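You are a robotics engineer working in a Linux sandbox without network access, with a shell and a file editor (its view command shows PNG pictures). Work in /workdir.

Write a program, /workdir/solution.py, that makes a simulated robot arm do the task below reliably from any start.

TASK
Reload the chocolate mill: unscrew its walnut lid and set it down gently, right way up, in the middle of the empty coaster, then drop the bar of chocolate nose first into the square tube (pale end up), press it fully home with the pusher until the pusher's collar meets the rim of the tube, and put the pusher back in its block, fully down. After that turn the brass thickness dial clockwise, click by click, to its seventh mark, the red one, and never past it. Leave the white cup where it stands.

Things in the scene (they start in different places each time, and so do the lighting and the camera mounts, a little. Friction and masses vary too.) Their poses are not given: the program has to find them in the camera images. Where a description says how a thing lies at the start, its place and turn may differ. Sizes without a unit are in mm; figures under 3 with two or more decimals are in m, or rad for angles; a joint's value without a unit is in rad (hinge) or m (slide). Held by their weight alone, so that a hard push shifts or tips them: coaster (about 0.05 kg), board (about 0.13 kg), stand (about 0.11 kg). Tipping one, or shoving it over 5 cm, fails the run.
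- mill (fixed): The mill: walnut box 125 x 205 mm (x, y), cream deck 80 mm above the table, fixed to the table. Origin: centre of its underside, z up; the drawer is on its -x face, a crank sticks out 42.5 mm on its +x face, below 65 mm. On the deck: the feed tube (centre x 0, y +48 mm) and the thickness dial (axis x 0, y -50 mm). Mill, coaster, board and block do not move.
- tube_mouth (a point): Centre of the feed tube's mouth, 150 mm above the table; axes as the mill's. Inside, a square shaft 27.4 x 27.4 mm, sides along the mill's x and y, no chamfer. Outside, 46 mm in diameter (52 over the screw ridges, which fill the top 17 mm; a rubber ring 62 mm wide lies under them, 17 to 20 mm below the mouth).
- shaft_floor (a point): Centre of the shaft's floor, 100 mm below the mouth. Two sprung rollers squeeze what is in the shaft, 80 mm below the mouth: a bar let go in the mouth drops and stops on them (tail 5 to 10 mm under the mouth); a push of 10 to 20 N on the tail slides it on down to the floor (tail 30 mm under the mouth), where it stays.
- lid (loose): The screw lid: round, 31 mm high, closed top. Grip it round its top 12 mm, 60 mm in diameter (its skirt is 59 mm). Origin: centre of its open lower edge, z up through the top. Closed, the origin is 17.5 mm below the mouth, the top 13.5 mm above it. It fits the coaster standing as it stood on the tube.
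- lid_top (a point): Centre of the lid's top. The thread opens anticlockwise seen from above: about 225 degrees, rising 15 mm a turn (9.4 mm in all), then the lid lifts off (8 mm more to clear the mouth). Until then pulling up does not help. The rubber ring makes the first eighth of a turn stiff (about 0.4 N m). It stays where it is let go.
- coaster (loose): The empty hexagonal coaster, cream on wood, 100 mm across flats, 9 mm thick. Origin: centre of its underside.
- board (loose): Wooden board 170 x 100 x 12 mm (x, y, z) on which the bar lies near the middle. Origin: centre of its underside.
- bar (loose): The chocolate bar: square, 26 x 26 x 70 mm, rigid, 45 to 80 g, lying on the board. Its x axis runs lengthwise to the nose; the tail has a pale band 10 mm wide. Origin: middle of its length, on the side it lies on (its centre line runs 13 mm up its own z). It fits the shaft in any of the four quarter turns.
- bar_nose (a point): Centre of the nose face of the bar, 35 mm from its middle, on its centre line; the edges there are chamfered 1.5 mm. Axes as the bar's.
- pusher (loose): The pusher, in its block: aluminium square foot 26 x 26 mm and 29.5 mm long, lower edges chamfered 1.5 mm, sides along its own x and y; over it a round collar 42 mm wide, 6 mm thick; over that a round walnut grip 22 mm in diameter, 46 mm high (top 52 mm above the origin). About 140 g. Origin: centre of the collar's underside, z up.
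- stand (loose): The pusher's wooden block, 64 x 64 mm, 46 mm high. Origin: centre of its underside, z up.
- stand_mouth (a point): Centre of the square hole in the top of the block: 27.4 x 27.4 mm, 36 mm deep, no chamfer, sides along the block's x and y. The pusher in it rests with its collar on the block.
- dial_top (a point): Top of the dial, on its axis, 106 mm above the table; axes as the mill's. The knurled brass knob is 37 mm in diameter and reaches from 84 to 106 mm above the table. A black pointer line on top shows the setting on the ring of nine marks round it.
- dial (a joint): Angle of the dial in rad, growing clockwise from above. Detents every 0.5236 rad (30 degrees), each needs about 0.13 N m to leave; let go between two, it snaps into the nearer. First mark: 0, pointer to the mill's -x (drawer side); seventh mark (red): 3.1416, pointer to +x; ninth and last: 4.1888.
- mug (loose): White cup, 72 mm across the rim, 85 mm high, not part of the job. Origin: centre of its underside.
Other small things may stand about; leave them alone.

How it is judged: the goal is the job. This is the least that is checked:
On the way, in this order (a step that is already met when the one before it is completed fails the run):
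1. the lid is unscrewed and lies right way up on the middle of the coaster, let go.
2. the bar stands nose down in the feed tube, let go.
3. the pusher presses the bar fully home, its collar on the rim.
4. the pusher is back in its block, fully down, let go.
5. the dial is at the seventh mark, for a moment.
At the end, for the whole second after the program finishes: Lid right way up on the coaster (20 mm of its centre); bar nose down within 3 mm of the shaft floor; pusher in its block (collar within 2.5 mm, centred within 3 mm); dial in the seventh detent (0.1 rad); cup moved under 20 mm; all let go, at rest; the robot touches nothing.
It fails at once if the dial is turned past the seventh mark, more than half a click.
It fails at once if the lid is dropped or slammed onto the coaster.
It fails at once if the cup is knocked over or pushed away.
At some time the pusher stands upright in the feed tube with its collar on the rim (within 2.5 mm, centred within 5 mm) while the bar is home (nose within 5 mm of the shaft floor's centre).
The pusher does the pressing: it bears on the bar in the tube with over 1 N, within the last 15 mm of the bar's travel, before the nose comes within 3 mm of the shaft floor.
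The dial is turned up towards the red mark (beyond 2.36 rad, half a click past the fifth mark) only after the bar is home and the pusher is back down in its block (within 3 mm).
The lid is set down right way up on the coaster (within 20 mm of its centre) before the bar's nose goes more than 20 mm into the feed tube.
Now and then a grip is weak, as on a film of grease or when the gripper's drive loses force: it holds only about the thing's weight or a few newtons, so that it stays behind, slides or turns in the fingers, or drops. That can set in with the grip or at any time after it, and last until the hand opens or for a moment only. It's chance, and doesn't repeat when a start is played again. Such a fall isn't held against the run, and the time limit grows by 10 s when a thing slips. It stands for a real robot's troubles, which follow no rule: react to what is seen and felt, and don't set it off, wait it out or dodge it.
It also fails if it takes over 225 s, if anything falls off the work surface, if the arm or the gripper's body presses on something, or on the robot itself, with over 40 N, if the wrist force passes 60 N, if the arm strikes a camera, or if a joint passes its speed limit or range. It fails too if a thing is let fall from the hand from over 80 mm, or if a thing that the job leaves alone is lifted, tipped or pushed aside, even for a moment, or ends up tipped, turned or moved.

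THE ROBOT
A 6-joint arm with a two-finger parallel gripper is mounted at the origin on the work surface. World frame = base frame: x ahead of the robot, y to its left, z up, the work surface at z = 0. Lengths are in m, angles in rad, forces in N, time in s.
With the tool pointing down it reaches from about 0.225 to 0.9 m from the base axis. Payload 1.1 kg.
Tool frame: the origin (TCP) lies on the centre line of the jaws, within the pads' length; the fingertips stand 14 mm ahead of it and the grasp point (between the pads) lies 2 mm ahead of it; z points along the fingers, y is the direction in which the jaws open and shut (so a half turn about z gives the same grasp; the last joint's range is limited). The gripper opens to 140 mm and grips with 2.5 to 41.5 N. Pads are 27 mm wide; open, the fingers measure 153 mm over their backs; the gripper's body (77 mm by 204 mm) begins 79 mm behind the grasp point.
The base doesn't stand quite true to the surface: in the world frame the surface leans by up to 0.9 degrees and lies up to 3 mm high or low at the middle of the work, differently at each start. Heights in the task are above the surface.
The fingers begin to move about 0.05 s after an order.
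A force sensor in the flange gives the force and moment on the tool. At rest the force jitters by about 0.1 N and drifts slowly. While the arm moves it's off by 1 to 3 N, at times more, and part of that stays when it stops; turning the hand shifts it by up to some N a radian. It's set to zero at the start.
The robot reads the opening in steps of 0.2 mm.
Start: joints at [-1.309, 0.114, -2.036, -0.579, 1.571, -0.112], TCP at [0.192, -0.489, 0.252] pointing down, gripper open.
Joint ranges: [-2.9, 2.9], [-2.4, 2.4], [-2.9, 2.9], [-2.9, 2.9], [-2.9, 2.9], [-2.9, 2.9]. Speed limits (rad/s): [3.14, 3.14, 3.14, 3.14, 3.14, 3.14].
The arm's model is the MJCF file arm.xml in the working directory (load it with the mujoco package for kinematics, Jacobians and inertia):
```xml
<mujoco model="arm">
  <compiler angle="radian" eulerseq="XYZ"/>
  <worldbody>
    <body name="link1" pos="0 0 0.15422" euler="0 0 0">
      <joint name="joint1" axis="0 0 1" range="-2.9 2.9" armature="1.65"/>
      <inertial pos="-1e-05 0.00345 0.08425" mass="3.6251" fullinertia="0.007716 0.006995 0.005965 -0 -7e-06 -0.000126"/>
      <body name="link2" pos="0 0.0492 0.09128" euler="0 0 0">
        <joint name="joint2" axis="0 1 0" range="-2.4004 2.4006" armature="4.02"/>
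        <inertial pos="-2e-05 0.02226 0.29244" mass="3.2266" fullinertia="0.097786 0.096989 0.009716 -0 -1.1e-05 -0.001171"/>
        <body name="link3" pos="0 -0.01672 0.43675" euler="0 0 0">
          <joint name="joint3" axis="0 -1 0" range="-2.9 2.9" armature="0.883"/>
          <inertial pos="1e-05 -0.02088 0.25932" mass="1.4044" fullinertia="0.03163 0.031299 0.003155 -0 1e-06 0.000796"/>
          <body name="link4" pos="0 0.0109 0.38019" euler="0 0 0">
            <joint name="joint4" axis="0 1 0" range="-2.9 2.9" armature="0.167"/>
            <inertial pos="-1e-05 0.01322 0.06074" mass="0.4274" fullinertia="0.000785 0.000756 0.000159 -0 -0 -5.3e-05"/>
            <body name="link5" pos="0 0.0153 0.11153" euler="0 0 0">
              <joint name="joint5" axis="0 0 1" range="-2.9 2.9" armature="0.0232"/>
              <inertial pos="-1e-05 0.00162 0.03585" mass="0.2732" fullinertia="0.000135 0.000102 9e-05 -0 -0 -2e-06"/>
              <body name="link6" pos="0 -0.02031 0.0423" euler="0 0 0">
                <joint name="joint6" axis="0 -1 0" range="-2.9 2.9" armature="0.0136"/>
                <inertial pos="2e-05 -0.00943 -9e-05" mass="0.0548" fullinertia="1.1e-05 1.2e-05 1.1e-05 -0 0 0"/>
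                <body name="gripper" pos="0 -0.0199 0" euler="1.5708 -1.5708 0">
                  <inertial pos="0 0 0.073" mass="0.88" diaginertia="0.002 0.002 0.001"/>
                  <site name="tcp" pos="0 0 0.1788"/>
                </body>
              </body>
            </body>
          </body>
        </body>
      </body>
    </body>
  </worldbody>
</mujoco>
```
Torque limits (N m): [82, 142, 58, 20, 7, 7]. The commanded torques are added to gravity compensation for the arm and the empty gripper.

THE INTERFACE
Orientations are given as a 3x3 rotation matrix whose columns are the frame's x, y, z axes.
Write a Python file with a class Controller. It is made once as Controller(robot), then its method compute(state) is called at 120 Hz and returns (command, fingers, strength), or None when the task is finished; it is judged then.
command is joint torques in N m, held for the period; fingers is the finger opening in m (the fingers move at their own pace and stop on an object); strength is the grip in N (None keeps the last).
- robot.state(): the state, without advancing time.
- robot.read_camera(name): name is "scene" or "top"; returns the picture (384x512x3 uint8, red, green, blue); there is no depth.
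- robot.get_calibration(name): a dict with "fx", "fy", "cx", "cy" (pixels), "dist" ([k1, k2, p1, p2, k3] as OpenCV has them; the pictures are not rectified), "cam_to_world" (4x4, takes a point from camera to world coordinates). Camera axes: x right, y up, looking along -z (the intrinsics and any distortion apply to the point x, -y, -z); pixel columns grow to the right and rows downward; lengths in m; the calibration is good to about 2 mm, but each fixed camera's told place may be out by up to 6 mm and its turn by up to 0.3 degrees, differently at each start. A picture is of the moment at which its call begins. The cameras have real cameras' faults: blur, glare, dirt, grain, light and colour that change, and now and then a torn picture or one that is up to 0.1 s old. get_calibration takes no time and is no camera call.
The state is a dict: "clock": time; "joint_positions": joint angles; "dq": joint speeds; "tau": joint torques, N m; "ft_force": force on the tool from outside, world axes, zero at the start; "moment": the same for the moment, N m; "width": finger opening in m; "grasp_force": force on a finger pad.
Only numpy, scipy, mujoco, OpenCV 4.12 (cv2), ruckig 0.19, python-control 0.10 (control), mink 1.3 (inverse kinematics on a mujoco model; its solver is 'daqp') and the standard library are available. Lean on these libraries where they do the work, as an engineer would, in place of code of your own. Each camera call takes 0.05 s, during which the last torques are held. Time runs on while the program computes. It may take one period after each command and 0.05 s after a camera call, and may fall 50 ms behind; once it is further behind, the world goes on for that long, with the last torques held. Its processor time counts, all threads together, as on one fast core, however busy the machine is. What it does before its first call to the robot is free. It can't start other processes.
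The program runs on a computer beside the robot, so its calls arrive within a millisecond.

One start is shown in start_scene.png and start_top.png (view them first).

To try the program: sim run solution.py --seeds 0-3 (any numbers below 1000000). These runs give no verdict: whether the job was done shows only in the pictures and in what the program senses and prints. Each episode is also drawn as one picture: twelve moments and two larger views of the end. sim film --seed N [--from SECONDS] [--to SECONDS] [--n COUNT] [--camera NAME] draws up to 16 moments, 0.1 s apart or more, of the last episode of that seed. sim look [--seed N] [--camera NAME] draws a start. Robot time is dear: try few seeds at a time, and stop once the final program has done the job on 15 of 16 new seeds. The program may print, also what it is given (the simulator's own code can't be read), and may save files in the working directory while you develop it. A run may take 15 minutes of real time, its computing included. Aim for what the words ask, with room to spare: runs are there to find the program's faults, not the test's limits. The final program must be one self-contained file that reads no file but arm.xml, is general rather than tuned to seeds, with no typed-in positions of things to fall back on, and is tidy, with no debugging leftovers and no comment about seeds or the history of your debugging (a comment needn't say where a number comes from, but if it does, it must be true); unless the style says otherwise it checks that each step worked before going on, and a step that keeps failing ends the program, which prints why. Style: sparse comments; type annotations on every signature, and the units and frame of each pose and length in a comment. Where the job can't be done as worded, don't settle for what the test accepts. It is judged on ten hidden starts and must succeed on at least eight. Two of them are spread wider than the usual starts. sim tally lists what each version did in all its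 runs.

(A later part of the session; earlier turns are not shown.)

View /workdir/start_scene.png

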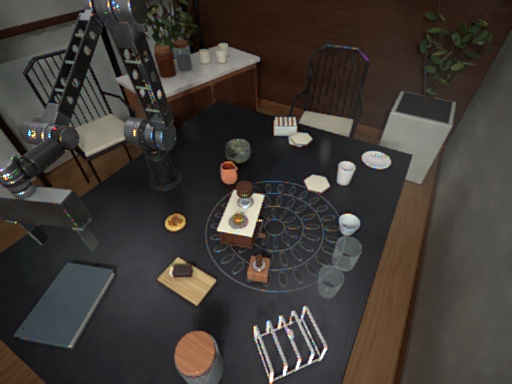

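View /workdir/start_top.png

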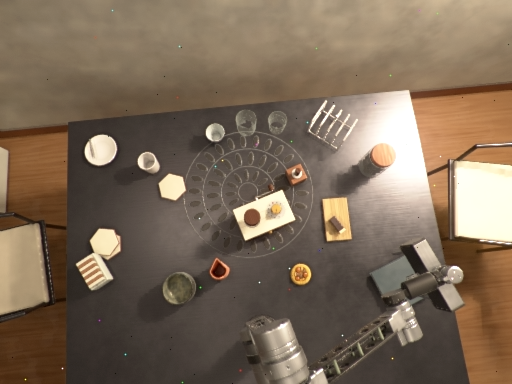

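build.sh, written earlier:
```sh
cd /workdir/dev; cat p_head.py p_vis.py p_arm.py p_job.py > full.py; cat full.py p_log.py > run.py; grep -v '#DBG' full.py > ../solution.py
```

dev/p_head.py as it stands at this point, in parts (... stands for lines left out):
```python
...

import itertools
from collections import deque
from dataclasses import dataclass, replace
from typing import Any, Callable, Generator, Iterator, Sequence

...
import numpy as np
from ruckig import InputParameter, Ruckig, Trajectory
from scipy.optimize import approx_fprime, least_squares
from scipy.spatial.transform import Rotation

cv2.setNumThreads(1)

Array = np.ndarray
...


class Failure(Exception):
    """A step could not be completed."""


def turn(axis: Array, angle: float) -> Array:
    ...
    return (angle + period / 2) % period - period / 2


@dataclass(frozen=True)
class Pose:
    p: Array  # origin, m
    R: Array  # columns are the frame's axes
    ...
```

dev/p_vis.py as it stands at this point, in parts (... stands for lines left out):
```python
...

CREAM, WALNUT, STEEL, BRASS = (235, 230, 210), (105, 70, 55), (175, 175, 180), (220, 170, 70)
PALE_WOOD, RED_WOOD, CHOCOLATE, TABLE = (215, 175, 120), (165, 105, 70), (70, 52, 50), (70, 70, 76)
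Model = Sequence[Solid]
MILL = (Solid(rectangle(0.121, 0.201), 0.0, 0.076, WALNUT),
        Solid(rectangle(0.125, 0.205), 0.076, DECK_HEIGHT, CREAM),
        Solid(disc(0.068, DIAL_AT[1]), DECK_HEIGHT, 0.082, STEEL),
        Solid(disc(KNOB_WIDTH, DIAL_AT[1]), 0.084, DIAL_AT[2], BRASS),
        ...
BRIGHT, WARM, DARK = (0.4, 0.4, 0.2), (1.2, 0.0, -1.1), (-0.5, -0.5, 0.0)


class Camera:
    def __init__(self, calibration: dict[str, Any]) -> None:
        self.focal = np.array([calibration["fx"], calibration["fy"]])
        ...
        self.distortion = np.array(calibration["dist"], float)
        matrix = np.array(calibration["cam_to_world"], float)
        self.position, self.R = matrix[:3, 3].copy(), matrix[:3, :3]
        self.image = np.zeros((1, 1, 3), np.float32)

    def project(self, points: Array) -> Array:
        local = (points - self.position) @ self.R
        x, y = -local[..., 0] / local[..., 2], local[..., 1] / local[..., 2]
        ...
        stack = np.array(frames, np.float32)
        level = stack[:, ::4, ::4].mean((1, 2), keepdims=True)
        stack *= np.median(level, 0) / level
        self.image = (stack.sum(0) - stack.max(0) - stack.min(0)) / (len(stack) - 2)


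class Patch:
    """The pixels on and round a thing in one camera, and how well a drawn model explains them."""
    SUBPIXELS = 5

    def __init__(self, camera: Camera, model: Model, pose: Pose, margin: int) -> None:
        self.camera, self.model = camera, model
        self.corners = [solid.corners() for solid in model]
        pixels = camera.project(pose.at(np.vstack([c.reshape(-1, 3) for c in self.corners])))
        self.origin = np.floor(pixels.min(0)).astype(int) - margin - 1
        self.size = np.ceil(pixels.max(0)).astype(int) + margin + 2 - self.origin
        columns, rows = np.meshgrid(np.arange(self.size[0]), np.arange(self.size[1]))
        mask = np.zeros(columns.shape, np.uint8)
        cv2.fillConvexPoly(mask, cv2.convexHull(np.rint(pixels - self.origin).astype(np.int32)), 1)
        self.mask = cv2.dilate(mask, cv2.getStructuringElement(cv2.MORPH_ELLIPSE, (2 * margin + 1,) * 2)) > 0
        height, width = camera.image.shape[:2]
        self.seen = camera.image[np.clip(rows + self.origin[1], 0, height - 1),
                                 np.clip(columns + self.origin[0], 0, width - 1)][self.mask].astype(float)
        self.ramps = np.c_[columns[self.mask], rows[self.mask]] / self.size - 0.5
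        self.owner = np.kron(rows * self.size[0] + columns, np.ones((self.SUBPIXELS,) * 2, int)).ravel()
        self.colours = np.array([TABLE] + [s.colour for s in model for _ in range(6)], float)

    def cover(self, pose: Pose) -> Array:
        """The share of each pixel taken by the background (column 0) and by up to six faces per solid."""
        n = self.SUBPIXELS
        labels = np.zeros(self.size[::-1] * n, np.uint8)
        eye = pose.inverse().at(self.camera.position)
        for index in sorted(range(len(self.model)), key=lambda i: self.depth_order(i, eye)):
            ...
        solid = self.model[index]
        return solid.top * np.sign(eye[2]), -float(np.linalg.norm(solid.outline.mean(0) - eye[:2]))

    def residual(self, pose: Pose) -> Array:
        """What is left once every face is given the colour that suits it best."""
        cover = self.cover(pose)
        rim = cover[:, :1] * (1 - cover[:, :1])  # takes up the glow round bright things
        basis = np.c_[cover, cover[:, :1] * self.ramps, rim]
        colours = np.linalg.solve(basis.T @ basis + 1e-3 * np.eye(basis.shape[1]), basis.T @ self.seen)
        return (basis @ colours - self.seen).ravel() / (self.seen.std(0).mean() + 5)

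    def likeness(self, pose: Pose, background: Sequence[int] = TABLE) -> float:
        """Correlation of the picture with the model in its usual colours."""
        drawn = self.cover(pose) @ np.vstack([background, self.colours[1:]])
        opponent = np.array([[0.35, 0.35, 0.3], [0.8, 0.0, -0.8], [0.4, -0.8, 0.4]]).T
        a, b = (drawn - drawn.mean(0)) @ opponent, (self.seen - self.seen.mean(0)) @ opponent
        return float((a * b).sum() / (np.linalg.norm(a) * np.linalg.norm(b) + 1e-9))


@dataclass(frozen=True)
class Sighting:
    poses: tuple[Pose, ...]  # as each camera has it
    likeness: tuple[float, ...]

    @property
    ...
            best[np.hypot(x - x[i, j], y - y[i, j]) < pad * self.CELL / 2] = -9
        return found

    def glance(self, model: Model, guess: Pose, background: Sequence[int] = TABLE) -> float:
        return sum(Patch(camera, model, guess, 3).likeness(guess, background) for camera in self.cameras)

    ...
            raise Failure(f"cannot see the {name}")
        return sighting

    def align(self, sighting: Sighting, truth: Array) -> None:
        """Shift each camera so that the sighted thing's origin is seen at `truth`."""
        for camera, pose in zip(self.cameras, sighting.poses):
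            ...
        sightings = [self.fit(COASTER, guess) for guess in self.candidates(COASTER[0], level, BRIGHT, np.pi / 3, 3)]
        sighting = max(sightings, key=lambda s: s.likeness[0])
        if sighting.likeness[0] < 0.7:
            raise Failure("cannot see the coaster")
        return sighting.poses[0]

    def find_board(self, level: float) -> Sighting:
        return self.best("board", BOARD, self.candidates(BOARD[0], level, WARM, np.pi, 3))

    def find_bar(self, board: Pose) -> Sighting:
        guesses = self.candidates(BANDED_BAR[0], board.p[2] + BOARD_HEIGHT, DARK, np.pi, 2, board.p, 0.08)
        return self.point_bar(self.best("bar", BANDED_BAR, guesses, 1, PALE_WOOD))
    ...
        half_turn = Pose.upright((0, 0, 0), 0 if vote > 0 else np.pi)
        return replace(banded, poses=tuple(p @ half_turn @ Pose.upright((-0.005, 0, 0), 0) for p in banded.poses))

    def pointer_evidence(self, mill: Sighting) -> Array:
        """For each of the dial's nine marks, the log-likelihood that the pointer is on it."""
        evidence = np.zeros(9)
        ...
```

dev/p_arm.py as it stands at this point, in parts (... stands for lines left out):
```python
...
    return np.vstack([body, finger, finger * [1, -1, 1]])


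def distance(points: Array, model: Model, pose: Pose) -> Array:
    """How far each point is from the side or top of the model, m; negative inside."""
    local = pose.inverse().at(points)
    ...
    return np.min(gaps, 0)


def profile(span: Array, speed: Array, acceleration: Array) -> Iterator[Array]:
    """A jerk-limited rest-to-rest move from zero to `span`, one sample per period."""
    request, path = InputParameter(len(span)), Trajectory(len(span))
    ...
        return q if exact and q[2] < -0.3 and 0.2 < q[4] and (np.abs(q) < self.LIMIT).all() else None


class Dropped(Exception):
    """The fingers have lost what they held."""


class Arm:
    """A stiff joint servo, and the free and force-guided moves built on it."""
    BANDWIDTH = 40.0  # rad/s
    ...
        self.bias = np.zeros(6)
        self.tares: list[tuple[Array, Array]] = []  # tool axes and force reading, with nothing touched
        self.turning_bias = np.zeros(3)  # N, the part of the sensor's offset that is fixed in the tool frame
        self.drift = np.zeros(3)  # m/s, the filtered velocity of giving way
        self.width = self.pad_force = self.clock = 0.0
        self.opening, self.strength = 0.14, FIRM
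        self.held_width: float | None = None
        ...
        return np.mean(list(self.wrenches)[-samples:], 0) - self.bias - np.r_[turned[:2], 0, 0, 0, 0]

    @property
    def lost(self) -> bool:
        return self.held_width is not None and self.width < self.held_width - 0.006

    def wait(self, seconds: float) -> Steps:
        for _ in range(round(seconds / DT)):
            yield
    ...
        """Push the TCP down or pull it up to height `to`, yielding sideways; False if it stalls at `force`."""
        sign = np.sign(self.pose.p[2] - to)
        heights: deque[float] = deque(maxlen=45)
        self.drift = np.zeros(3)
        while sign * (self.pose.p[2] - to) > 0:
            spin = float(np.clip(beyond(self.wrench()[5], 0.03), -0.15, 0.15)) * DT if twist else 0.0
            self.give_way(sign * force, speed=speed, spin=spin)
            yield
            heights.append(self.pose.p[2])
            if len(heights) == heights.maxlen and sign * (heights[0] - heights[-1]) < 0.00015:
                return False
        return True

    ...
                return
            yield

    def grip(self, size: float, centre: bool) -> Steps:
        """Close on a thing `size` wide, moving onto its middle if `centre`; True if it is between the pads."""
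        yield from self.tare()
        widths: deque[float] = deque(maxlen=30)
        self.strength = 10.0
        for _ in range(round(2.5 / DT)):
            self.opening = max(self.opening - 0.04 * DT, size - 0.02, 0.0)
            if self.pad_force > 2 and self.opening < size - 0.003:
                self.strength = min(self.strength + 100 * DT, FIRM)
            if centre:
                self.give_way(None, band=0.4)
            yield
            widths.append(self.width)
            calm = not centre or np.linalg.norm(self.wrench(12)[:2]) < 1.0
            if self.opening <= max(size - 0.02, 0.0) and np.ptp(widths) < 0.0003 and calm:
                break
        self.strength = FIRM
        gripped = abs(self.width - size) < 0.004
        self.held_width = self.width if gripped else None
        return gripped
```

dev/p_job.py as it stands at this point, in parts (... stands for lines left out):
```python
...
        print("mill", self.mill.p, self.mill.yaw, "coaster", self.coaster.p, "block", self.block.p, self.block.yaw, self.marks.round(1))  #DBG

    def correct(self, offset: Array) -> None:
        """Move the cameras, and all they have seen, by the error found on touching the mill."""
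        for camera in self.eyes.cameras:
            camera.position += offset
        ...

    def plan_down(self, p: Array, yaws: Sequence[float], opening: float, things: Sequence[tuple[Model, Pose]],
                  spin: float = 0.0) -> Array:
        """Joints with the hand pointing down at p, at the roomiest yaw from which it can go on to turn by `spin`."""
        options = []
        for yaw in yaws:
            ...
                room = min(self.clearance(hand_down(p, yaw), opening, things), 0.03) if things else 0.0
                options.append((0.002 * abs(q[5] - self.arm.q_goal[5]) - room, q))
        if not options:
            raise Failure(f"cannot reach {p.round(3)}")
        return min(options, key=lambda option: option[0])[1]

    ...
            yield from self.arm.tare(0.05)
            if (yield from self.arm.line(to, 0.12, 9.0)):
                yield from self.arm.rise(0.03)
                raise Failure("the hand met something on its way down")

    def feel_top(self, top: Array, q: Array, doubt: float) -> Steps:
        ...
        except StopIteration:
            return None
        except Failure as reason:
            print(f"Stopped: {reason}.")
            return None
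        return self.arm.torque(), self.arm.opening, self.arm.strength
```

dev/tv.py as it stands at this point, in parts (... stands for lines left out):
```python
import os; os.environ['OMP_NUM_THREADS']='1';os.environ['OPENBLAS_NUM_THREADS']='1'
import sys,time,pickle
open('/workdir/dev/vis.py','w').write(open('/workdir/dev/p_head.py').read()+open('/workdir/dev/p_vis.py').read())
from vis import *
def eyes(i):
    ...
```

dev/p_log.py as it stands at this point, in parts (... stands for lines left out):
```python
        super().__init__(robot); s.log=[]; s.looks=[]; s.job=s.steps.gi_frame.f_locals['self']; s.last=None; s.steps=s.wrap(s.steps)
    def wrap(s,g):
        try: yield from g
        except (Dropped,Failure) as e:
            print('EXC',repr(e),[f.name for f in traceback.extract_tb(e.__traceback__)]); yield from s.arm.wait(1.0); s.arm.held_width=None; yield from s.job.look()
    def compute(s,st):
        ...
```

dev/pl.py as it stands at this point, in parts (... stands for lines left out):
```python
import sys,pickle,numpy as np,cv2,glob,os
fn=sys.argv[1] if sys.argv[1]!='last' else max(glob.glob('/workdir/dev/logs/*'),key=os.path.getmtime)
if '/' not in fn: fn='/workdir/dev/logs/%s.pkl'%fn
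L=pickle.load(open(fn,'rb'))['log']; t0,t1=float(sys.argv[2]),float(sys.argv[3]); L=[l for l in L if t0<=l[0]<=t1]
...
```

```bash
cd /workdir/dev; python3 - <<'E'
s=open('p_head.py').read()
s=s.replace('''    """A step could not be completed."""
''','''    """The job cannot go on."""


class Setback(Exception):
    """An attempt at a step went wrong; the step can be tried again."""
''')
open('p_head.py','w').write(s)

s=open('p_vis.py').read()
s=s.replace('''        self.image = np.zeros((1, 1, 3), np.float32)
''','''        self.image = np.zeros((1, 1, 3), np.float32)
        self.earlier = self.image  # a picture from before a thing was carried
''')
s=s.replace('''(len(stack) - 2)

''','''(len(stack) - 2)

    def backdrop(self) -> Array:
        """The earlier picture under the present light."""
        ratio = cv2.resize((self.image + 10) / (self.earlier + 10), None, fx=0.1, fy=0.1, interpolation=cv2.INTER_AREA)
        return (self.earlier + 10) * cv2.resize(cv2.medianBlur(ratio, 5), self.image.shape[1::-1]) - 10

''',1)
a=s.index('class Patch'); b=s.index('    def cover(')
s=s[:a]+'''class Patch:
    """The pixels on and round a thing in one camera, and how well a drawn model explains them."""
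    SUBPIXELS = 5

    def __init__(self, camera: Camera, model: Model, pose: Pose, margin: int, behind: Array) -> None:
        """`behind` is what the thing hides: one colour, or a whole picture."""
        self.camera, self.model = camera, model
        self.corners = [solid.corners() for solid in model]
        pixels = camera.project(pose.at(np.vstack([c.reshape(-1, 3) for c in self.corners])))
        self.origin = np.floor(pixels.min(0)).astype(int) - margin - 1
        self.size = np.ceil(pixels.max(0)).astype(int) + margin + 2 - self.origin
        columns, rows = np.meshgrid(np.arange(self.size[0]), np.arange(self.size[1]))
        mask = np.zeros(columns.shape, np.uint8)
        cv2.fillConvexPoly(mask, cv2.convexHull(np.rint(pixels - self.origin).astype(np.int32)), 1)
        self.mask = cv2.dilate(mask, cv2.getStructuringElement(cv2.MORPH_ELLIPSE, (2 * margin + 1,) * 2)) > 0
        height, width = camera.image.shape[:2]
        where = (np.clip(rows[self.mask] + self.origin[1], 0, height - 1),
                 np.clip(columns[self.mask] + self.origin[0], 0, width - 1))
        self.seen = camera.image[where].astype(float)
        self.behind = np.broadcast_to(behind, camera.image.shape)[where].astype(float)
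        self.ramps = np.c_[columns[self.mask], rows[self.mask]] / self.size - 0.5
        self.owner = np.kron(rows * self.size[0] + columns, np.ones((self.SUBPIXELS,) * 2, int)).ravel()
        self.colours = np.array([(0, 0, 0)] + [s.colour for s in model for _ in range(6)], float)

'''+s[b:]
a=s.index('    def residual(self, pose'); b=s.index('@dataclass(frozen=True)\nclass Sighting')
s=s[:a]+'''    def residual(self, pose: Pose) -> Array:
        """What is left once every face is given the colour that suits it best."""
        cover = self.cover(pose)
        bare = cover[:, :1]
        basis = np.c_[cover, bare * self.ramps, bare * (1 - bare)]  # the last takes up the glow round bright things
        target = self.seen - bare * self.behind
        colours = np.linalg.solve(basis.T @ basis + 1e-3 * np.eye(basis.shape[1]), basis.T @ target)
        return (basis @ colours - target).ravel() / (self.seen.std(0).mean() + 5)

    def likeness(self, pose: Pose) -> float:
        """Correlation between what the model, in its usual colours, adds to the background and what the picture does."""
        cover = self.cover(pose)
        opponent = np.array([[0.35, 0.35, 0.3], [0.8, 0.0, -0.8], [0.4, -0.8, 0.4]]).T
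        drawn = (cover @ self.colours + (cover[:, :1] - 1) * self.behind) @ opponent
        seen = (self.seen - self.behind) @ opponent
        drawn, seen = drawn - drawn.mean(0), seen - seen.mean(0)
        return float((drawn * seen).sum() / (np.linalg.norm(drawn) * np.linalg.norm(seen) + 1e-9))


'''+s[b:]
a=s.index('    def glance('); b=s.index('    def align(')
s=s[:a]+'''    def glance(self, model: Model, guess: Pose, behind: Sequence[Array]) -> float:
        return sum(Patch(camera, model, guess, 3, b).likeness(guess) for camera, b in zip(self.cameras, behind))

    def fit(self, model: Model, guess: Pose, behind: Sequence[Array] = (TABLE, TABLE)) -> Sighting:
        """Slide and turn the model over the surface; the cameras share the turn but not the place."""
        poses = [guess] * len(self.cameras)
        radius = max(np.linalg.norm(solid.outline, axis=1).max() for solid in model)

        def moved(x: Array, k: int) -> Pose:  # x in mm: the turn at the thing's rim, then x, y for each camera
            return Pose(poses[k].p + np.append(x[1 + 2 * k:3 + 2 * k], 0) / 1000,
                        turn(UP, x[0] / 1000 / radius) @ poses[k].R)

        def residual(x: Array) -> Array:
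            keys = [(k, x[0], *x[1 + 2 * k:3 + 2 * k]) for k in range(len(patches))]
            cache.update({key: patches[key[0]].residual(moved(x, key[0])) for key in keys if key not in cache})
            return np.concatenate([cache[key] for key in keys] + [0.02 * x, 0.1 * (x[1:3] - x[3:])])

        def jacobian(x: Array) -> Array:
            return (approx_fprime(x, residual, 0.8) + approx_fprime(x, residual, -0.8)) / 2

        for margin in (4, 3):
            patches = [Patch(camera, model, pose, margin, b) for camera, pose, b in zip(self.cameras, poses, behind)]
            cache: dict[tuple[float, ...], Array] = {}
            solution = least_squares(residual, np.zeros(5), jacobian, loss="soft_l1", f_scale=0.3, x_scale=4.0,
                                     ftol=2e-3, max_nfev=7)
            poses = [moved(solution.x, k) for k in range(len(poses))]
        return Sighting(tuple(poses), tuple(patch.likeness(pose) for patch, pose in zip(patches, poses)))

    def best(self, name: str, model: Model, guesses: Sequence[Pose], tries: int = 2,
             behind: Sequence[Array] = (TABLE, TABLE)) -> Sighting:
        ranked = sorted(guesses, key=lambda guess: -self.glance(model, guess, behind))
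        sighting = max((self.fit(model, guess, behind) for guess in ranked[:tries]), key=lambda s: s.score)
        print("best", name, np.round(sighting.likeness, 2), sighting.pose.p.round(3))  #DBG
        if max(sighting.likeness) < 0.5:
            raise Setback(f"cannot see the {name}")
        return sighting

    def remember(self) -> None:
        for camera in self.cameras:
            camera.earlier = camera.image

'''+s[b:]
s=s.replace('raise Failure("cannot see the coaster")','raise Setback("cannot see the coaster")')
a=s.index('    def find_bar('); b=s.index('    def pointer_evidence')
s=s[:a]+'''    def find_bar(self, board: Pose) -> Pose:
        guesses = self.candidates(BANDED_BAR[0], board.p[2] + BOARD_HEIGHT, DARK, np.pi, 2, board.p, 0.08)
        guesses = [g for g in guesses if distance(g.p[None] * [1, 1, 0], BOARD, board)[0] < 0]
        if not guesses:
            raise Setback("cannot see the bar")
        banded = self.best("bar", BANDED_BAR, guesses, 1, (PALE_WOOD, PALE_WOOD))
        # Of the two places next to the dark part where the band could be, it is in the whiter one.
        x, y = np.meshgrid(np.linspace(0.033, 0.038, 4), np.linspace(-0.008, 0.008, 7))
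        band = np.dstack([x, y, np.full_like(x, BAR_WIDTH)])
        vote = 0.0
        for camera, pose in zip(self.cameras, banded.poses):
            ahead, behind = (camera.sample(pose.at(band * [side, 1, 1]))[..., 2].mean() for side in (1, -1))
            vote += np.log((behind + 20) / (ahead + 20))
        print("vote", vote)  #DBG
        if abs(vote) < 0.05:
            raise Setback("cannot tell the bar's nose from its tail")
        return banded.pose @ Pose.upright((0, 0, 0), 0 if vote > 0 else np.pi) @ Pose.upright((-0.005, 0, 0), 0)

    def find_fallen(self, name: str, model: Model, rests: Sequence[Pose], near: Array, vacated: Array,
                    supports: Sequence[Thing]) -> Pose:
        """Look round `near` for what has appeared since the remembered pictures, other than at `vacated`.

        `rests` are the ways the thing can lie, each with its middle over the origin."""
        x, y = np.mgrid[-0.3:0.3:self.CELL, -0.3:0.3:self.CELL] + near[:2, None, None]
        ground = np.dstack([x, y, np.full_like(x, supports[0][1].p[2])])
        for (solid, *_), pose in supports:
            over = distance(ground.reshape(-1, 3) * [1, 1, 0], (solid,), pose.shifted(0.05 * UP)).reshape(x.shape) < 0
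            ground[over, 2] = pose.p[2] + solid.top
        behind = [camera.backdrop() for camera in self.cameras]
        top, scene = (cv2.GaussianBlur(camera.sample(ground + 0.02 * UP, np.linalg.norm(
            np.log((camera.image + 30) / (b + 30)), axis=2)), (0, 0), 3) for camera, b in zip(self.cameras, behind))
        change = np.sqrt(top * scene) + 0.5 * top
        change[(np.hypot(x - vacated[0], y - vacated[1]) < 0.04) | (np.hypot(x, y) < REACH[0])] = 0
        guesses = []
        for _ in range(3):
            i, j = np.unravel_index(change.argmax(), change.shape)
            change[np.hypot(x - x[i, j], y - y[i, j]) < 0.035] = 0
            guesses += [rest.shifted(ground[i, j] + rest.R @ [shift, 0, 0] * [1, 1, 0])
                        for rest in rests for shift in (0.0, 0.012, 0.024)]
        return self.best(name, model, guesses, 5, behind).pose

    def mouth_change(self, mill: Pose) -> float:
        """How much paler the inside of the feed tube has become since the remembered pictures, as a log ratio."""
        x, y = np.mgrid[-0.007:0.007:7j, -0.007:0.007:7j]
        inside = mill.at(np.dstack([x, y, np.full_like(x, -0.005)]) + TUBE_AT)
        print("mouth", [(c.sample(inside).mean((0,1)).round(), c.sample(inside, c.backdrop()).mean((0,1)).round()) for c in self.cameras])  #DBG
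        return float(sum(np.log((camera.sample(inside).mean() + 20) / (camera.sample(inside, camera.backdrop()).mean() + 20))
                         for camera in self.cameras))

'''+s[b:]
s=s.replace("Model = Sequence[Solid]\n","Model = Sequence[Solid]\nThing = tuple[Model, Pose]\n")
arm=open('p_arm.py').read()
a=arm.index('def distance('); b=arm.index('def profile(')
s=s.replace('class Camera:',arm[a:b]+'class Camera:'); arm=arm[:a]+arm[b:]
open('p_vis.py','w').write(s)

a=arm.index('class Dropped'); b=arm.index('class Arm:'); arm=arm[:a]+arm[b:]
arm=arm.replace('''    @property
    def lost(self) -> bool:
        return self.held_width is not None and self.width < self.held_width - 0.006
''','''    def check_hold(self) -> None:
        if self.held_width is not None and self.width < self.held_width - 0.006:
            self.held_width = None
            raise Setback("it slipped out of the fingers")
''')
arm=arm.replace('''        self.drift = np.zeros(3)  # m/s''','''        self.peak_lift = 0.0  # N, the greatest upward force met in the last press
        self.drift = np.zeros(3)  # m/s''')
arm=arm.replace('''        self.drift = np.zeros(3)
        while sign''','''        self.drift, self.peak_lift = np.zeros(3), 0.0
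        while sign''').replace('''            heights.append(self.pose.p[2])
''','''            heights.append(self.pose.p[2])
            self.peak_lift = max(self.peak_lift, self.wrench()[2])
''')
a=arm.index('    def grip(')
arm=arm[:a]+'''    def grip(self, size: float, centre: bool) -> Steps:
        """Close firmly on a thing `size` wide, moving onto its middle if `centre`."""
        for _ in range(3):
            yield from self.tare()
            yield from self.close_fingers(size, centre)
            if abs(self.width - size) < 0.004 and self.pad_force > 0.6 * FIRM:
                self.held_width = self.width
                return
            print("regrip", self.width, self.pad_force)  #DBG
            yield from self.set_fingers(max(self.width, size) + 0.016)
        raise Setback("the fingers got no firm hold")

    def close_fingers(self, size: float, centre: bool) -> Steps:
        widths: deque[float] = deque(maxlen=30)
        shut, self.strength = size - 0.02, 10.0
        for _ in range(round(2.5 / DT)):
            self.opening = max(self.opening - 0.04 * DT, shut)
            if self.opening < size - 0.003:
                self.strength = min(self.strength + 100 * DT, FIRM)
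            if centre:
                self.give_way(None, band=0.4)
            yield
            widths.append(self.width)
            calm = not centre or np.linalg.norm(self.wrench(12)[:2]) < 1.0
            if self.opening == shut and np.ptp(widths) < 0.0003 and calm:
                return


'''
open('p_arm.py','w').write(arm)
E
cat > p_job.py <<'E'
# ---------------------------------------------------------------- the job

ANY_YAW = np.radians(np.arange(0, 360, 10))
QUARTER_TURNS = np.arange(4) * np.pi / 2
NOSE_DOWN = Pose(np.zeros(3), turn((0, 1, 0), np.pi / 2)) @ Pose.upright((-BAR_LENGTH / 2, 0, -BAR_WIDTH / 2), 0)
BAR_RESTS = ([Pose.upright((0, 0, 0), yaw) for yaw in np.radians(np.arange(0, 360, 20))]
             + [Pose.upright((0, 0, 0), yaw) @ NOSE_DOWN for yaw in np.radians([0, 30, 60])])


class Job:
    ATTEMPTS = 4
    HEADROOM = 0.18  # m above the surface; nothing on the table is expected to be taller
    LID_GRIP = 0.007  # m, TCP below the lid's top
    HANDLE_GRIP = 0.008 + FINGERTIP  # m, TCP above the pusher's origin: the fingertips are just over the collar

    def __init__(self, robot: Any, arm: Arm) -> None:
        self.robot, self.arm, self.kinematics = robot, arm, arm.kinematics
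        self.eyes = Eyes([robot.get_calibration(name) for name in Eyes.NAMES])
        self.parked = np.zeros(6)  # joints at which the arm is out of both cameras' way
        self.looked_at = -np.inf  # s
        self.mill = self.block = self.board = self.coaster = Pose(np.zeros(3), np.eye(3))
        self.mill_felt = self.lid_off = self.pusher_in_tube = self.bar_met = self.pressed = False
        self.bar_start: Array | None = None  # where the bar first lay, m
        self.let_go_at = np.zeros(3)  # TCP when the last attempt went wrong, m
        self.marks = np.zeros(9)  # log-probability of each dial setting

    def run(self) -> Steps:
        self.parked = self.arm.q.copy()
        yield from self.persist("finding the things", self.survey)
        yield from self.persist("moving the lid", self.move_lid)
        yield from self.persist("loading the bar", self.load_bar)
        yield from self.persist("pressing the bar home", self.press_bar)
        yield from self.persist("setting the dial", self.set_dial)
        print("Done: lid on the coaster, bar pressed home, pusher in its block, dial on the red mark.")

    def persist(self, name: str, step: Callable[[], Steps]) -> Steps:
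        for _ in range(self.ATTEMPTS):
            try:
                return (yield from step())
            except Setback as setback:
                print(f"Setback in {name}: {setback}.")
                self.looked_at = -np.inf
                if np.abs(self.arm.q - self.parked).max() > 0.05:
                    self.let_go_at = self.arm.pose.p
        raise Failure(f"{name} keeps going wrong")

    # ---- looking

    def look(self, frames: int = 6) -> Steps:
        """Park the arm and take pictures, unless it has stayed parked since the last ones."""
        if np.abs(self.arm.q - self.parked).max() < 0.01 and self.arm.clock - self.looked_at < 2.0:
            return
        yield from self.travel(self.parked)
        yield from self.arm.wait(0.2)
        pictures: list[list[Array]] = [[] for _ in Eyes.NAMES]
        for _ in range(frames):
            for name, taken in zip(Eyes.NAMES, pictures):
                yield from self.arm.rest()
                taken.append(self.robot.read_camera(name))
        for camera, taken in zip(self.eyes.cameras, pictures):
            camera.expose(taken)
        self.looked_at = self.arm.clock

    def survey(self) -> Steps:
        yield from self.look(8)
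        mill = self.eyes.find_mill()
        self.mill = mill.pose
        self.eyes.align(mill, self.mill.p)
        self.coaster = self.eyes.find_coaster(0.0)
        self.block = self.eyes.find_block(0.0).pose
        self.board = self.eyes.find_board(0.0).pose
        self.eyes.remember()

    def correct(self, offset: Array) -> None:
        """Move the cameras, and all they have seen, by the error found on touching the mill."""
        for camera in self.eyes.cameras:
            camera.position += offset
        self.mill, self.block, self.board, self.coaster = (
            pose.shifted(offset) for pose in (self.mill, self.block, self.board, self.coaster))
        print("correct", offset.round(4))  #DBG

    @property
    def obstacles(self) -> list[Thing]:
        lid = [(LID, self.coaster.shifted(COASTER_HEIGHT * UP))] if self.bar_start is not None else []
        return [(MILL, self.mill), (FULL_BLOCK, self.block), *lid]

    @property
    def supports(self) -> list[Thing]:
        return [(COASTER, self.coaster), (BOARD, self.board), (MILL[1:], self.mill)]

    # ---- moving

    def clearance(self, hand: Pose, opening: float, things: Sequence[Thing]) -> float:
        points = hand.at(hand_points(opening))
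        return min((float(distance(points, model, pose).min()) for model, pose in things), default=np.inf)

    def plan_down(self, p: Array, yaws: Array, opening: float = 0.0, things: Sequence[Thing] = (),
                  spin: float = 0.0) -> Array:
        """Joints with the hand pointing down at p, at the roomiest yaw from which it can go on to turn by `spin`."""
        options = []
        for yaw in yaws:
            q = self.kinematics.solve(hand_down(p, yaw))
            if q is not None and abs(q[5] - spin) < Kinematics.LIMIT[5]:
                room = min(self.clearance(hand_down(p, yaw), opening, things), 0.03)
                options.append((0.002 * abs(q[5] - self.arm.q_goal[5]) - room, room, q))
        if not options:
            raise Failure(f"cannot reach {p.round(3)}")
        _, room, q = min(options, key=lambda option: option[0])
        if room < 0:
            raise Failure(f"no room for the hand at {p.round(3)}")
        return q

    def raised(self, q: Array, height: float) -> Array:
        return self.kinematics.follow(q, self.kinematics.forward(q).shifted(height * UP), 12)

    def travel(self, q: Array, opening: float | None = None, hang: float = 0.02) -> Steps:
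        """Up, across above everything and down to q; the hand and what it holds reach `hang` below the TCP."""
        arm, goal = self.arm, self.kinematics.forward(q)
        if np.abs(q - arm.q_goal).max() < 0.005:
            return
        floor = self.mill.p[2] + self.HEADROOM
        corners = np.array([[x, y, -0.077] for x in (-0.04, 0.04) for y in (-0.102, 0.102)])
        for height in floor + hang + np.arange(0, 0.2, 0.015):
            start, end = self.raised(arm.q_goal, max(height - arm.goal.p[2], 0)), self.raised(q, max(height - goal.p[2], 0))
            path = [self.kinematics.forward(start + s * (end - start)) for s in np.linspace(0, 1, 7)]
            if min(min(pose.at(corners)[:, 2].min(), pose.p[2] - hang) for pose in path) > floor - 0.005:
                break
        yield from arm.line(path[0].p)
        arm.check_hold()
        if opening is not None:
            arm.opening = opening
        yield from arm.swing(end)
        arm.check_hold()
        if opening is not None:
            yield from arm.set_fingers(opening)
        yield from self.lower(goal.p)
        arm.check_hold()

    def lower(self, to: Array) -> Steps:
        if np.linalg.norm(to - self.arm.goal.p) > 0.0005:
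            yield from self.arm.tare(0.05)
            if (yield from self.arm.line(to, 0.12, 8.0)):
                yield from self.arm.rise(0.03)
                if self.arm.held_width is not None:
                    raise Failure("what the hand holds met something on its way down")
                raise Setback("the hand met something on its way down")

    def feel_top(self, name: str, q: Array, reach: float) -> Steps:
        """The height of the face that the shut fingers meet within `reach` below joints q."""
        yield from self.travel(q, 0.0)
        height = yield from self.arm.touch(self.arm.goal.p[2] - reach)
        if height is None:
            raise Setback(f"felt no top where the {name} should be")
        print("feel_top", name, self.kinematics.forward(q).p[2] - height)  #DBG
        yield from self.arm.rise(0.008)
        return height - FINGERTIP

    def centre_on(self, size: float, spin: float) -> Steps:
        """Grip a round thing, let go and grip it again after a quarter turn `spin`, to end on its axis."""
        arm = self.arm
        yield from arm.grip(size, True)
        first = arm.pose
        yield from arm.set_fingers(size + 0.02)
        yield from arm.swing(arm.q_goal - spin * np.eye(6)[5])
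        yield from arm.line(arm.goal.p + first.R[:, 1] * ((first.p - arm.goal.p) @ first.R[:, 1]))
        yield from arm.grip(size, True)

    def enter(self, seat: Array, yaw: float, depth: float, twist: bool) -> Steps:
        """Work the held square end `depth` into a hole turned by `yaw`; `seat` is the TCP as it should reach the rim.

        Returns the TCP's height at the rim, felt beside the hole, or None if the hole was not found."""
        arm, axes = self.arm, turn(UP, yaw)
        yield from arm.line(np.append(seat[:2], arm.goal.p[2]) + axes @ [0.005, 0.005, 0])
        rim = yield from arm.touch(seat[2] - 0.012, 0.02, 1.5)
        print("rim", rim and rim - seat[2])  #DBG
        arm.check_hold()
        if rim is None:
            return None
        for cell in sorted(itertools.product((0, 1, -1), repeat=2), key=lambda cell: np.hypot(*cell)):
            yield from arm.line(np.append(arm.goal.p[:2], rim + 0.0025))
            yield from arm.line(np.append(seat[:2], rim + 0.0025) + axes @ np.append(cell, 0) * 0.003)
            yield from arm.tare()
            entered = yield from arm.press(rim - depth, 6.0, twist=twist)
            arm.check_hold()
            if entered:
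                print("entered", cell, (arm.pose.p - seat).round(4))  #DBG
                return rim
        return None

    # ---- the lid

    def move_lid(self) -> Steps:
        arm = self.arm
        fallen = None
        if self.lid_off:
            yield from self.look()
            with suppress(Setback):
                fallen = self.eyes.find_fallen("lid", LID, [Pose.upright((0, 0, 0), 0)], self.let_go_at,
                                               self.mill.at(TUBE_AT), self.supports)
        yield from (self.unscrew_lid() if fallen is None else self.pick_up_lid(fallen))
        self.lid_off = True
        rest = self.coaster.p + (COASTER_HEIGHT + LID_HEIGHT - self.LID_GRIP) * UP
        q = self.plan_down(rest, ANY_YAW, LID_WIDTH + 0.02, self.obstacles)
        yield from self.travel(self.raised(q, 0.032), hang=LID_HEIGHT)
        height = yield from arm.touch(rest[2] - 0.016)
        print("lid down", height and height - rest[2])  #DBG
        arm.check_hold()
        yield from arm.set_fingers(LID_WIDTH + 0.02)
        yield from self.look()
        lid = self.eyes.fit(LID, self.coaster.shifted(COASTER_HEIGHT * UP), (CREAM, CREAM))
        print("lid", lid.likeness, lid.poses[0].p - self.coaster.p)  #DBG
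        if height is None or lid.likeness[0] < 0.55 or np.linalg.norm((lid.poses[0].p - self.coaster.p)[:2]) > 0.01:
            raise Setback("the lid is not on the middle of the coaster")
        self.eyes.remember()

    def unscrew_lid(self) -> Steps:
        arm, first = self.arm, not self.mill_felt
        thread, spare = np.radians(225), np.radians(25)
        top = self.mill.at(TUBE_AT) + LID_ABOVE_MOUTH * UP
        q = self.plan_down(top + (FINGERTIP + 0.02) * UP, ANY_YAW, spin=thread + spare)
        if first:
            q[5] -= np.pi / 2
        height = yield from self.feel_top("lid", q, 0.036 if first else 0.026)
        yield from arm.set_fingers(LID_WIDTH + 0.034)
        yield from self.lower(np.append(top[:2], height - self.LID_GRIP))
        if first:
            yield from self.centre_on(LID_WIDTH, -np.pi / 2)
            self.correct(np.append(arm.pose.p[:2], height) - top)
            self.mill_felt = True
        else:
            yield from arm.grip(LID_WIDTH, True)
        risen = 0.0 if first else height - top[2] - 0.0005
        angle, done = float(np.clip(thread - risen / THREAD_RISE, 0, thread)) + spare, 0.0
        for s in share(angle, 1.3, 2.5):
            step = s * angle - done
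            done += step
            arm.give_way(-1.0, band=2.5, spin=step, climb=step * THREAD_RISE)
            yield
        if not (yield from arm.press(arm.pose.p[2] + 0.012, 10.0)):
            yield from arm.ease()
            yield from arm.set_fingers(LID_WIDTH + 0.02)
            raise Setback("the lid is still on its thread")
        yield from arm.rise(0.025, 0.08)
        yield from arm.wait(0.15)
        arm.check_hold()

    def pick_up_lid(self, lid: Pose) -> Steps:
        hold = lid.p + (LID_HEIGHT - self.LID_GRIP) * UP
        q = self.plan_down(hold, ANY_YAW, LID_WIDTH + 0.024, self.obstacles)
        height = yield from self.feel_top("lid", self.raised(q, self.LID_GRIP + FINGERTIP + 0.015), 0.027)
        yield from self.arm.set_fingers(LID_WIDTH + 0.024)
        yield from self.lower(np.append(hold[:2], height - self.LID_GRIP))
        yield from self.arm.grip(LID_WIDTH, False)
        yield from self.arm.rise(0.03, 0.06)

    # ---- the bar

    def locate_bar(self) -> Pose | None:
        """Where the bar lies or stands; None if it is in the tube."""
        if self.bar_start is None:
            bar = self.eyes.find_bar(self.board)
            self.bar_start = bar.p
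            return bar
        if self.eyes.mouth_change(self.mill) > 0.3:
            return None
        with suppress(Setback):
            return self.eyes.find_fallen("bar", BAR, BAR_RESTS, self.let_go_at, self.bar_start, self.supports)
        return self.eyes.find_bar(self.board)

    def plan_bar(self, bar: Pose, standing: bool) -> tuple[Array, Array]:
        """Joints for gripping the bar with the hand tilted toward its nose, and for holding that at the tube's mouth."""
        grasp = np.array([-0.016, 0.0, BAR_WIDTH / 2 if standing else 0.020])  # m, in the bar's frame
        tilts = np.radians([90, 70, 110] if standing else [20, 15, 25, 8, 0, 30, 37, 45])
        mouths = [Pose.upright(self.mill.at(TUBE_AT), self.mill.yaw + yaw) @ NOSE_DOWN for yaw in QUARTER_TURNS]
        comfortable = np.array([2.5, 2.0, 2.6, 2.1, 2.7, 2.6])  # rad
        options = []
        for tilt, flip in itertools.product(tilts, (0, np.pi)):
            R = turn((0, 1, 0), -tilt) @ turn(UP, flip) @ POINTING_DOWN
            hold = Pose(grasp - GRASP_POINT * R[:, 2], R)
            pick = self.kinematics.solve(bar @ hold)
            room = self.clearance(bar @ hold, BAR_WIDTH + 0.024, self.obstacles)
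            if pick is None or room < 0:
                continue
            for mouth in mouths:
                place = self.kinematics.solve(mouth @ hold)
                if place is None or self.kinematics.solve((mouth @ hold).shifted(0.1 * UP)) is None:
                    continue
                wrist = np.vstack([self.kinematics.wrist(pick), self.kinematics.wrist(place)])
                lowest, off_mill = wrist[:, 2].min() - self.mill.p[2], distance(wrist, MILL, self.mill).min()
                if lowest < 0.09 or off_mill < 0.05:
                    continue
                cost = (200 * max(0.015 - room, 0) + 40 * max(0.17 - lowest, 0) + 100 * max(0.08 - off_mill, 0)
                        + 0.25 / np.sin(place[4]) + 2 * abs(tilt - tilts[0]) + 0.08 * np.abs(place - pick).sum()
                        + 3 * np.maximum(np.abs([pick, place]) - comfortable, 0).sum() + max(place[2] + 1.1, 0))
                options.append((cost, pick, place, room, tilt, lowest))  #DBG
                if 0:  #DBG
                    options.append((cost, pick, place))
        if not options:
            raise Failure("there is no way to carry the bar to the tube")
        self.plan = min(options, key=lambda option: option[0]); print("plan", *[np.round(v, 3) for v in self.plan])  #DBG
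        return min(options, key=lambda option: option[0])[1:3]

    def load_bar(self) -> Steps:
        arm = self.arm
        yield from self.look()
        bar = self.locate_bar()
        if bar is None:
            return
        standing = bar.R[2, 0] < -0.5
        pick, place = self.plan_bar(bar, standing)
        top = bar.at((-BAR_LENGTH / 2, 0, BAR_WIDTH / 2) if standing else (0, 0, BAR_WIDTH))
        yaws = self.board.yaw + np.radians([90, -90, 60, -60, 120, -120])  # the hand's long side stays over the board
        q = self.plan_down(top + FINGERTIP * UP, yaws, 0.0, self.obstacles)
        height = yield from self.feel_top("bar", self.raised(q, 0.018), 0.036)
        pick = self.raised(pick, height - top[2])
        yield from self.travel(pick, BAR_WIDTH + 0.024)
        yield from arm.grip(BAR_WIDTH, False)
        yield from arm.rise(0.03, 0.06)
        arm.check_hold()
        yield from self.travel(self.raised(place, 0.025), hang=0.06)
        rim = yield from self.enter(self.kinematics.forward(place).p, self.mill.yaw, 0.006, False)
        if rim is not None:
            yield from arm.press(max(rim, self.kinematics.forward(place).p[2] - 0.003) - 0.026, 8.0)
            yield from arm.ease()
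            print("bar depth", rim - arm.pose.p[2])  #DBG
        if rim is None or rim - arm.pose.p[2] < 0.014:
            yield from self.put_back(pick)
            raise Setback("the bar does not sit in the fingers as gripped")
        yield from arm.set_fingers(BAR_WIDTH + 0.02)
        yield from arm.wait(0.3)
        yield from self.look()
        if self.eyes.mouth_change(self.mill) < 0.3:
            self.let_go_at = self.mill.at(TUBE_AT)
            raise Setback("the bar's tail is not to be seen in the tube")

    def put_back(self, pick: Array) -> Steps:
        yield from self.travel(self.raised(pick, 0.06), hang=0.06)
        yield from self.arm.touch(self.kinematics.forward(pick).p[2] - 0.002, 0.03)
        yield from self.arm.set_fingers(BAR_WIDTH + 0.024)
        yield from self.arm.wait(0.3)

    # ---- the pusher

    def press_bar(self) -> Steps:
        arm = self.arm
        held_yaw = yield from self.take_pusher()
        if not self.pressed:
            mouth = Pose(self.mill.at(TUBE_AT), self.mill.R)
            rim = yield from self.offer_pusher(mouth, held_yaw, True)
            if rim is not None:
                yield from arm.press(rim - 0.022, 30.0, twist=True)
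                self.bar_met |= arm.peak_lift > 5.0
                print("rollers", arm.peak_lift)  #DBG
                self.pressed = yield from self.seat_pusher(mouth, rim, 30.0)
                if not (yield from arm.press(rim + 0.002, 15.0)):
                    raise Failure("the pusher is stuck in the tube")
        mouth = self.block.shifted(BLOCK_HEIGHT * UP)
        rim = yield from self.offer_pusher(mouth, held_yaw, False)
        if rim is None:
            raise Failure("the pusher does not find the hole in its block")
        seated = yield from self.seat_pusher(mouth, rim, 8.0)
        yield from arm.set_fingers(HANDLE_WIDTH + 0.02)
        if not (seated and self.pressed):
            raise Setback("the pusher did not go fully down")
        if not self.bar_met:
            raise Failure("the pusher met no bar in the tube")
        yield from self.look()
        self.eyes.best("pusher in its block", FULL_BLOCK, [self.block], 1)

    def take_pusher(self) -> Steps:
        """Lift the pusher out of the block or the tube; returns the hand's yaw relative to its foot."""
        arm, in_tube = self.arm, self.pusher_in_tube
        mouth = Pose(self.mill.at(TUBE_AT), self.mill.R) if in_tube else self.block.shifted(BLOCK_HEIGHT * UP)
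        above = 0.035 if in_tube else 0.014  # m; in the tube it may stand on the bar
        q = self.plan_down(mouth.p + (PUSHER_TOP + FINGERTIP + above) * UP, ANY_YAW)
        q[5] = np.pi / 4
        top = yield from self.feel_top("pusher", q, above + 0.014)
        yield from arm.set_fingers(HANDLE_WIDTH + 0.02)
        yield from self.lower(np.append(mouth.p[:2], top - PUSHER_TOP + self.HANDLE_GRIP))
        yield from self.centre_on(HANDLE_WIDTH, np.pi / 2)
        if not (yield from arm.press(arm.pose.p[2] + 0.015, 12.0)):
            raise Failure("the pusher is stuck")
        if not in_tube:
            print("block felt", np.append(arm.pose.p[:2], top - PUSHER_TOP - BLOCK_HEIGHT) - self.block.p)  #DBG
            self.block = Pose(np.append(arm.pose.p[:2], top - PUSHER_TOP - BLOCK_HEIGHT), self.block.R)
        yield from arm.rise(0.035, 0.06)
        return arm.pose.yaw - mouth.yaw

    def offer_pusher(self, mouth: Pose, held_yaw: float, tube: bool) -> Steps:
        seat = mouth.p + (self.HANDLE_GRIP + FOOT_LENGTH) * UP
        q = self.plan_down(seat + 0.04 * UP, mouth.yaw + held_yaw + QUARTER_TURNS)
        yield from self.travel(q, hang=0.072)
        self.pusher_in_tube = tube
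        return (yield from self.enter(seat, mouth.yaw, 0.0035, True))

    def seat_pusher(self, mouth: Pose, rim: float, force: float) -> Steps:
        """Push until it stops; True if that is with the whole foot in the hole."""
        stopped = not (yield from self.arm.press(mouth.p[2] + self.HANDLE_GRIP - 0.007, force, twist=True))
        depth = rim - self.arm.pose.p[2]
        print("seated", stopped, depth, self.arm.wrench()[2])  #DBG
        yield from self.arm.ease()
        return stopped and depth > FOOT_LENGTH - 0.0015

    # ---- the dial

    def set_dial(self) -> Steps:
        """Turn to one click short of the red mark, look, and only then make the last click."""
        for _ in range(3):
            yield from self.look()
            belief = self.read_dial()
            if belief[RED_MARK] > 0.95:
                return
            highest = int(np.nonzero(belief > 0.01)[0].max())
            if highest >= RED_MARK:
                raise Setback("cannot tell whether the dial is short of the red mark")
            yield from self.click_dial(max(RED_MARK - 1 - highest, 1))
        yield from self.look()
        if self.read_dial()[RED_MARK] <= 0.95:
            raise Setback("the dial is not on the red mark")

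    def read_dial(self) -> Array:
        evidence = self.eyes.pointer_evidence(self.eyes.fit(MILL, self.mill))
        self.marks += evidence
        print("dial", evidence.round(1), softmax(self.marks).round(3))  #DBG
        return softmax(self.marks)

    def click_dial(self, clicks: int) -> Steps:
        arm, opening = self.arm, KNOB_WIDTH + 0.016
        q = self.plan_down(self.mill.at(DIAL_AT) - 0.003 * UP, ANY_YAW, opening, [(MILL[4:], self.mill)], -clicks * CLICK)
        yield from self.travel(q, opening)
        yield from arm.grip(KNOB_WIDTH, True)
        for click in range(clicks):
            angle = CLICK * (0.85 if click == clicks - 1 else 1.0)  # the detent finishes the last one
            done, climbing, falling = 0.0, [], []
            for s in share(angle, 0.9, 5.0):
                arm.give_way(None, band=1.5, spin=done - s * angle)
                done = s * angle
                yield
                if 0.05 < done / CLICK < 0.35:
                    climbing.append(arm.wrench()[5])
                elif 0.65 < done / CLICK < 0.85:
                    falling.append(arm.wrench()[5])
            yield from arm.wait(0.15)
            felt = np.mean(climbing) - np.mean(falling) > 0.1  # N m: the detent resists, then pulls the knob in
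            print("click", np.mean(climbing) - np.mean(falling))  #DBG
            belief, moved = softmax(self.marks), 0.999 if felt else 0.5
            self.marks = np.log(moved * np.append(0, belief[:-1]) + (1 - moved) * belief + 1e-7)
            if not felt:
                break
        yield from arm.set_fingers(opening)


class Controller:
    def __init__(self, robot: Any) -> None:
        self.arm = Arm()
        self.steps = Job(robot, self.arm).run()

    def compute(self, state: dict[str, Any]) -> tuple[Array, float, float] | None:
        self.arm.sense(state)
        try:
            next(self.steps)
        except StopIteration:
            return None
        except Failure as reason:
            print(f"Stopped: {reason}.")
            return None
        return self.arm.torque(), self.arm.opening, self.arm.strength
E
python3 - <<'E'
import re
s=open('/workdir/dev/p_job.py').read()
s=s.replace('''                options.append((cost, pick, place, room, tilt, lowest))  #DBG
                if 0:  #DBG
                    options.append((cost, pick, place))
''','''                options.append((cost, pick, place))
                options[-1] += (room, tilt, lowest)  #DBG
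''')
open('/workdir/dev/p_job.py','w').write(s)
s=open('/workdir/dev/p_head.py').read()
s=s.replace("from dataclasses","from contextlib import suppress\nfrom dataclasses").replace("import Rotation\n","import Rotation\nfrom scipy.special import softmax\n")
open('/workdir/dev/p_head.py','w').write(s)
s=open('/workdir/dev/p_log.py').read()
s=s.replace("(Dropped,Failure)","Failure")
open('/workdir/dev/p_log.py','w').write(s)
E
sh build.sh; cat > mc.py <<'E'
import os; os.chdir('/workdir')
import full as F, numpy as np, pickle, sys
F.print=lambda *a:None
d=pickle.load(open('/workdir/dev/data/s0.pkl','rb'))
class R: get_calibration=staticmethod(lambda n:d['cal'][n])
j=F.Job(R,F.Arm()); rng=np.random.default_rng(1); U=rng.uniform; P=F.Pose.upright; res=[]; bad=0
def gap(a,pa,b,pb):
    def pts(s): o=s.outline; return np.c_[np.vstack([o+(np.roll(o,-1,0)-o)*t for t in np.linspace(0,1,8)]),np.full(32,-1)]
    return min(F.distance(pa.at(pts(a)),(b,),pb).min(),F.distance(pb.at(pts(b)),(a,),pa).min())
while len(res)+bad<400:
    j.mill=P((U(.40,.70),U(-.08,.17),0),U(-.45,.45)); j.block=P((U(.48,.73),U(-.38,-.1),0),U(-.6,.6)); j.board=P((U(.32,.61),U(-.41,-.15),0),U(-.7,.7))
    if min(gap(F.MILL[1],j.mill,F.BLOCK[0],j.block),gap(F.MILL[1],j.mill,F.BOARD[0],j.board),gap(F.BOARD[0],j.board,F.BLOCK[0],j.block))<.015: continue
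    bar=P(j.board.at((U(-.035,.035),U(-.018,.018),.012)),U(-3.14,3.14))
    try:
        j.arm.q_goal=np.zeros(6); j.plan_bar(bar,False); j.plan_down(bar.at((0,0,.04)),j.board.yaw+np.radians([90,-90,60,-60,120,-120]),0,j.obstacles); res.append(j.plan)
    except F.Failure as e: bad+=1; print(e,bar.p.round(2),round(bar.yaw,1),j.mill.p.round(2),j.block.p.round(2))
for k,n in ((0,'cost'),(3,'room'),(4,'tilt'),(5,'low')): print(n,np.percentile([r[k] for r in res],[0,1,5,50,95,99,100]).round(3))
print(np.percentile([r[1] for r in res],[0,5,95,100],axis=0).round(2)); print(np.percentile([r[2] for r in res],[0,5,95,100],axis=0).round(2)); print(bad)
E
python3 mc.py; cat > t7.py <<'E'
import os,glob; os.chdir('/workdir')
import full as F, numpy as np, pickle
for fn in sorted(glob.glob('dev/logs/*')):
    D=pickle.load(open(fn,'rb')); L=D['log']; print(fn)
    pad=np.array([l[7] for l in L]); k=np.nonzero((pad[:-6]>20)&(pad[6:]<12)&(pad[6:]>2))[0]; print(' dips',sorted({(round(L[i][0]),L[i][1]) for i in k if 'set_f' not in L[i+6][1]}))
    e=F.Eyes(D['cal']); board=F.Pose(*D['things']['board'])
    for t,ims,pos in D['looks'][2:4]:
        for c,i,p in zip(e.cameras,ims,pos): c.image=i.astype(np.float32); c.position=p
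        try: print(t,e.find_bar(board).p)
        except F.Setback as s: print(t,s)
E
python3 t7.py
```

```text
cost [0.575 0.616 0.653 0.894 1.304 1.899 2.887]
room [0.011 0.013 0.018 0.081 0.206 0.278 0.322]
tilt [0.    0.138 0.262 0.349 0.436 0.524 0.524]
low [0.173 0.187 0.188 0.221 0.221 0.229 0.229]
[[-1.14  0.4  -2.77 -2.25  1.16 -2.63]
 [-1.05  0.48 -2.65 -2.04  1.23 -2.35]
 [-0.41  0.82 -1.57 -0.44  1.91  2.38]
 [-0.27  0.99 -1.09 -0.08  1.92  2.72]]
[[-0.7   0.14 -2.47 -2.04  0.36 -2.64]
 [-0.41  0.39 -2.04 -1.25  0.55 -2.57]
 [ 0.46  0.86 -1.01  0.93  2.69  2.42]
 [ 0.61  1.12 -0.59  1.25  2.81  2.63]]
0
dev/logs/7756656319.pkl
 dips []
best bar [0.64 0.62] [ 0.417 -0.17   0.015]
vote 0.7541591
27.7333 [ 0.41242647 -0.17217659  0.01476206]
87.6917 cannot see the bar
dev/logs/7998029725.pkl
 dips [(37, 'run/load_bar/grip')]
best bar [0.72 0.71] [ 0.465 -0.333  0.012]
vote 1.246602
27.5667 [ 0.45985913 -0.33318529  0.01242317]
best bar [0.72 0.65] [ 0.464 -0.333  0.012]
vote 1.1853915
42.5917 [ 0.45885464 -0.3334455   0.01242317]
dev/logs/7998216649.pkl
 dips []
best bar [0.66 0.72] [ 0.381 -0.323  0.015]
vote -1.4456211
26.8583 [ 0.37554276 -0.32360847  0.01483359]
87.575 cannot see the bar
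dev/logs/8002480430.pkl
 dips []
best bar [0.56 0.7 ] [ 0.573 -0.35   0.011]
vote 1.2697939
27.6333 [ 0.569273   -0.3526246   0.01089474]
87.95 cannot see the bar
dev/logs/8004713595.pkl
 dips [(37, 'run/load_bar/grip')]
best bar [0.76 0.87] [ 0.522 -0.351  0.011]
vote 0.86410874
27.025 [ 0.51710934 -0.35228566  0.01080485]
90.5417 cannot see the bar
dev/logs/8088990891.pkl
 dips []
best bar [0.82 0.78] [ 0.368 -0.274  0.012]
vote -1.4833977
27.1167 [ 0.36319911 -0.27151786  0.01190282]
88.075 cannot see the bar
dev/logs/8171762610.pkl
 dips []
best bar [0.79 0.8 ] [ 0.421 -0.331  0.015]
vote 1.0450323
26.7167 [ 0.42529401 -0.33298931  0.01500584]
87.7 cannot see the bar
dev/logs/8185036050.pkl
 dips [(11, 'run/remove_lid/centre_on/grip')]
best bar [0.56 0.57] [ 0.505 -0.255  0.016]
vote -1.510744
26.8333 [ 0.50239712 -0.25062821  0.01553234]
89.575 cannot see the bar
dev/logs/8193397876.pkl
 dips [(9, 'run/remove_lid/centre_on/grip')]
best bar [0.57 0.42] [ 0.404 -0.195  0.012]
vote -0.64003897
27.8417 [ 0.40203928 -0.1905487   0.0116498 ]
88.8333 cannot see the bar
```

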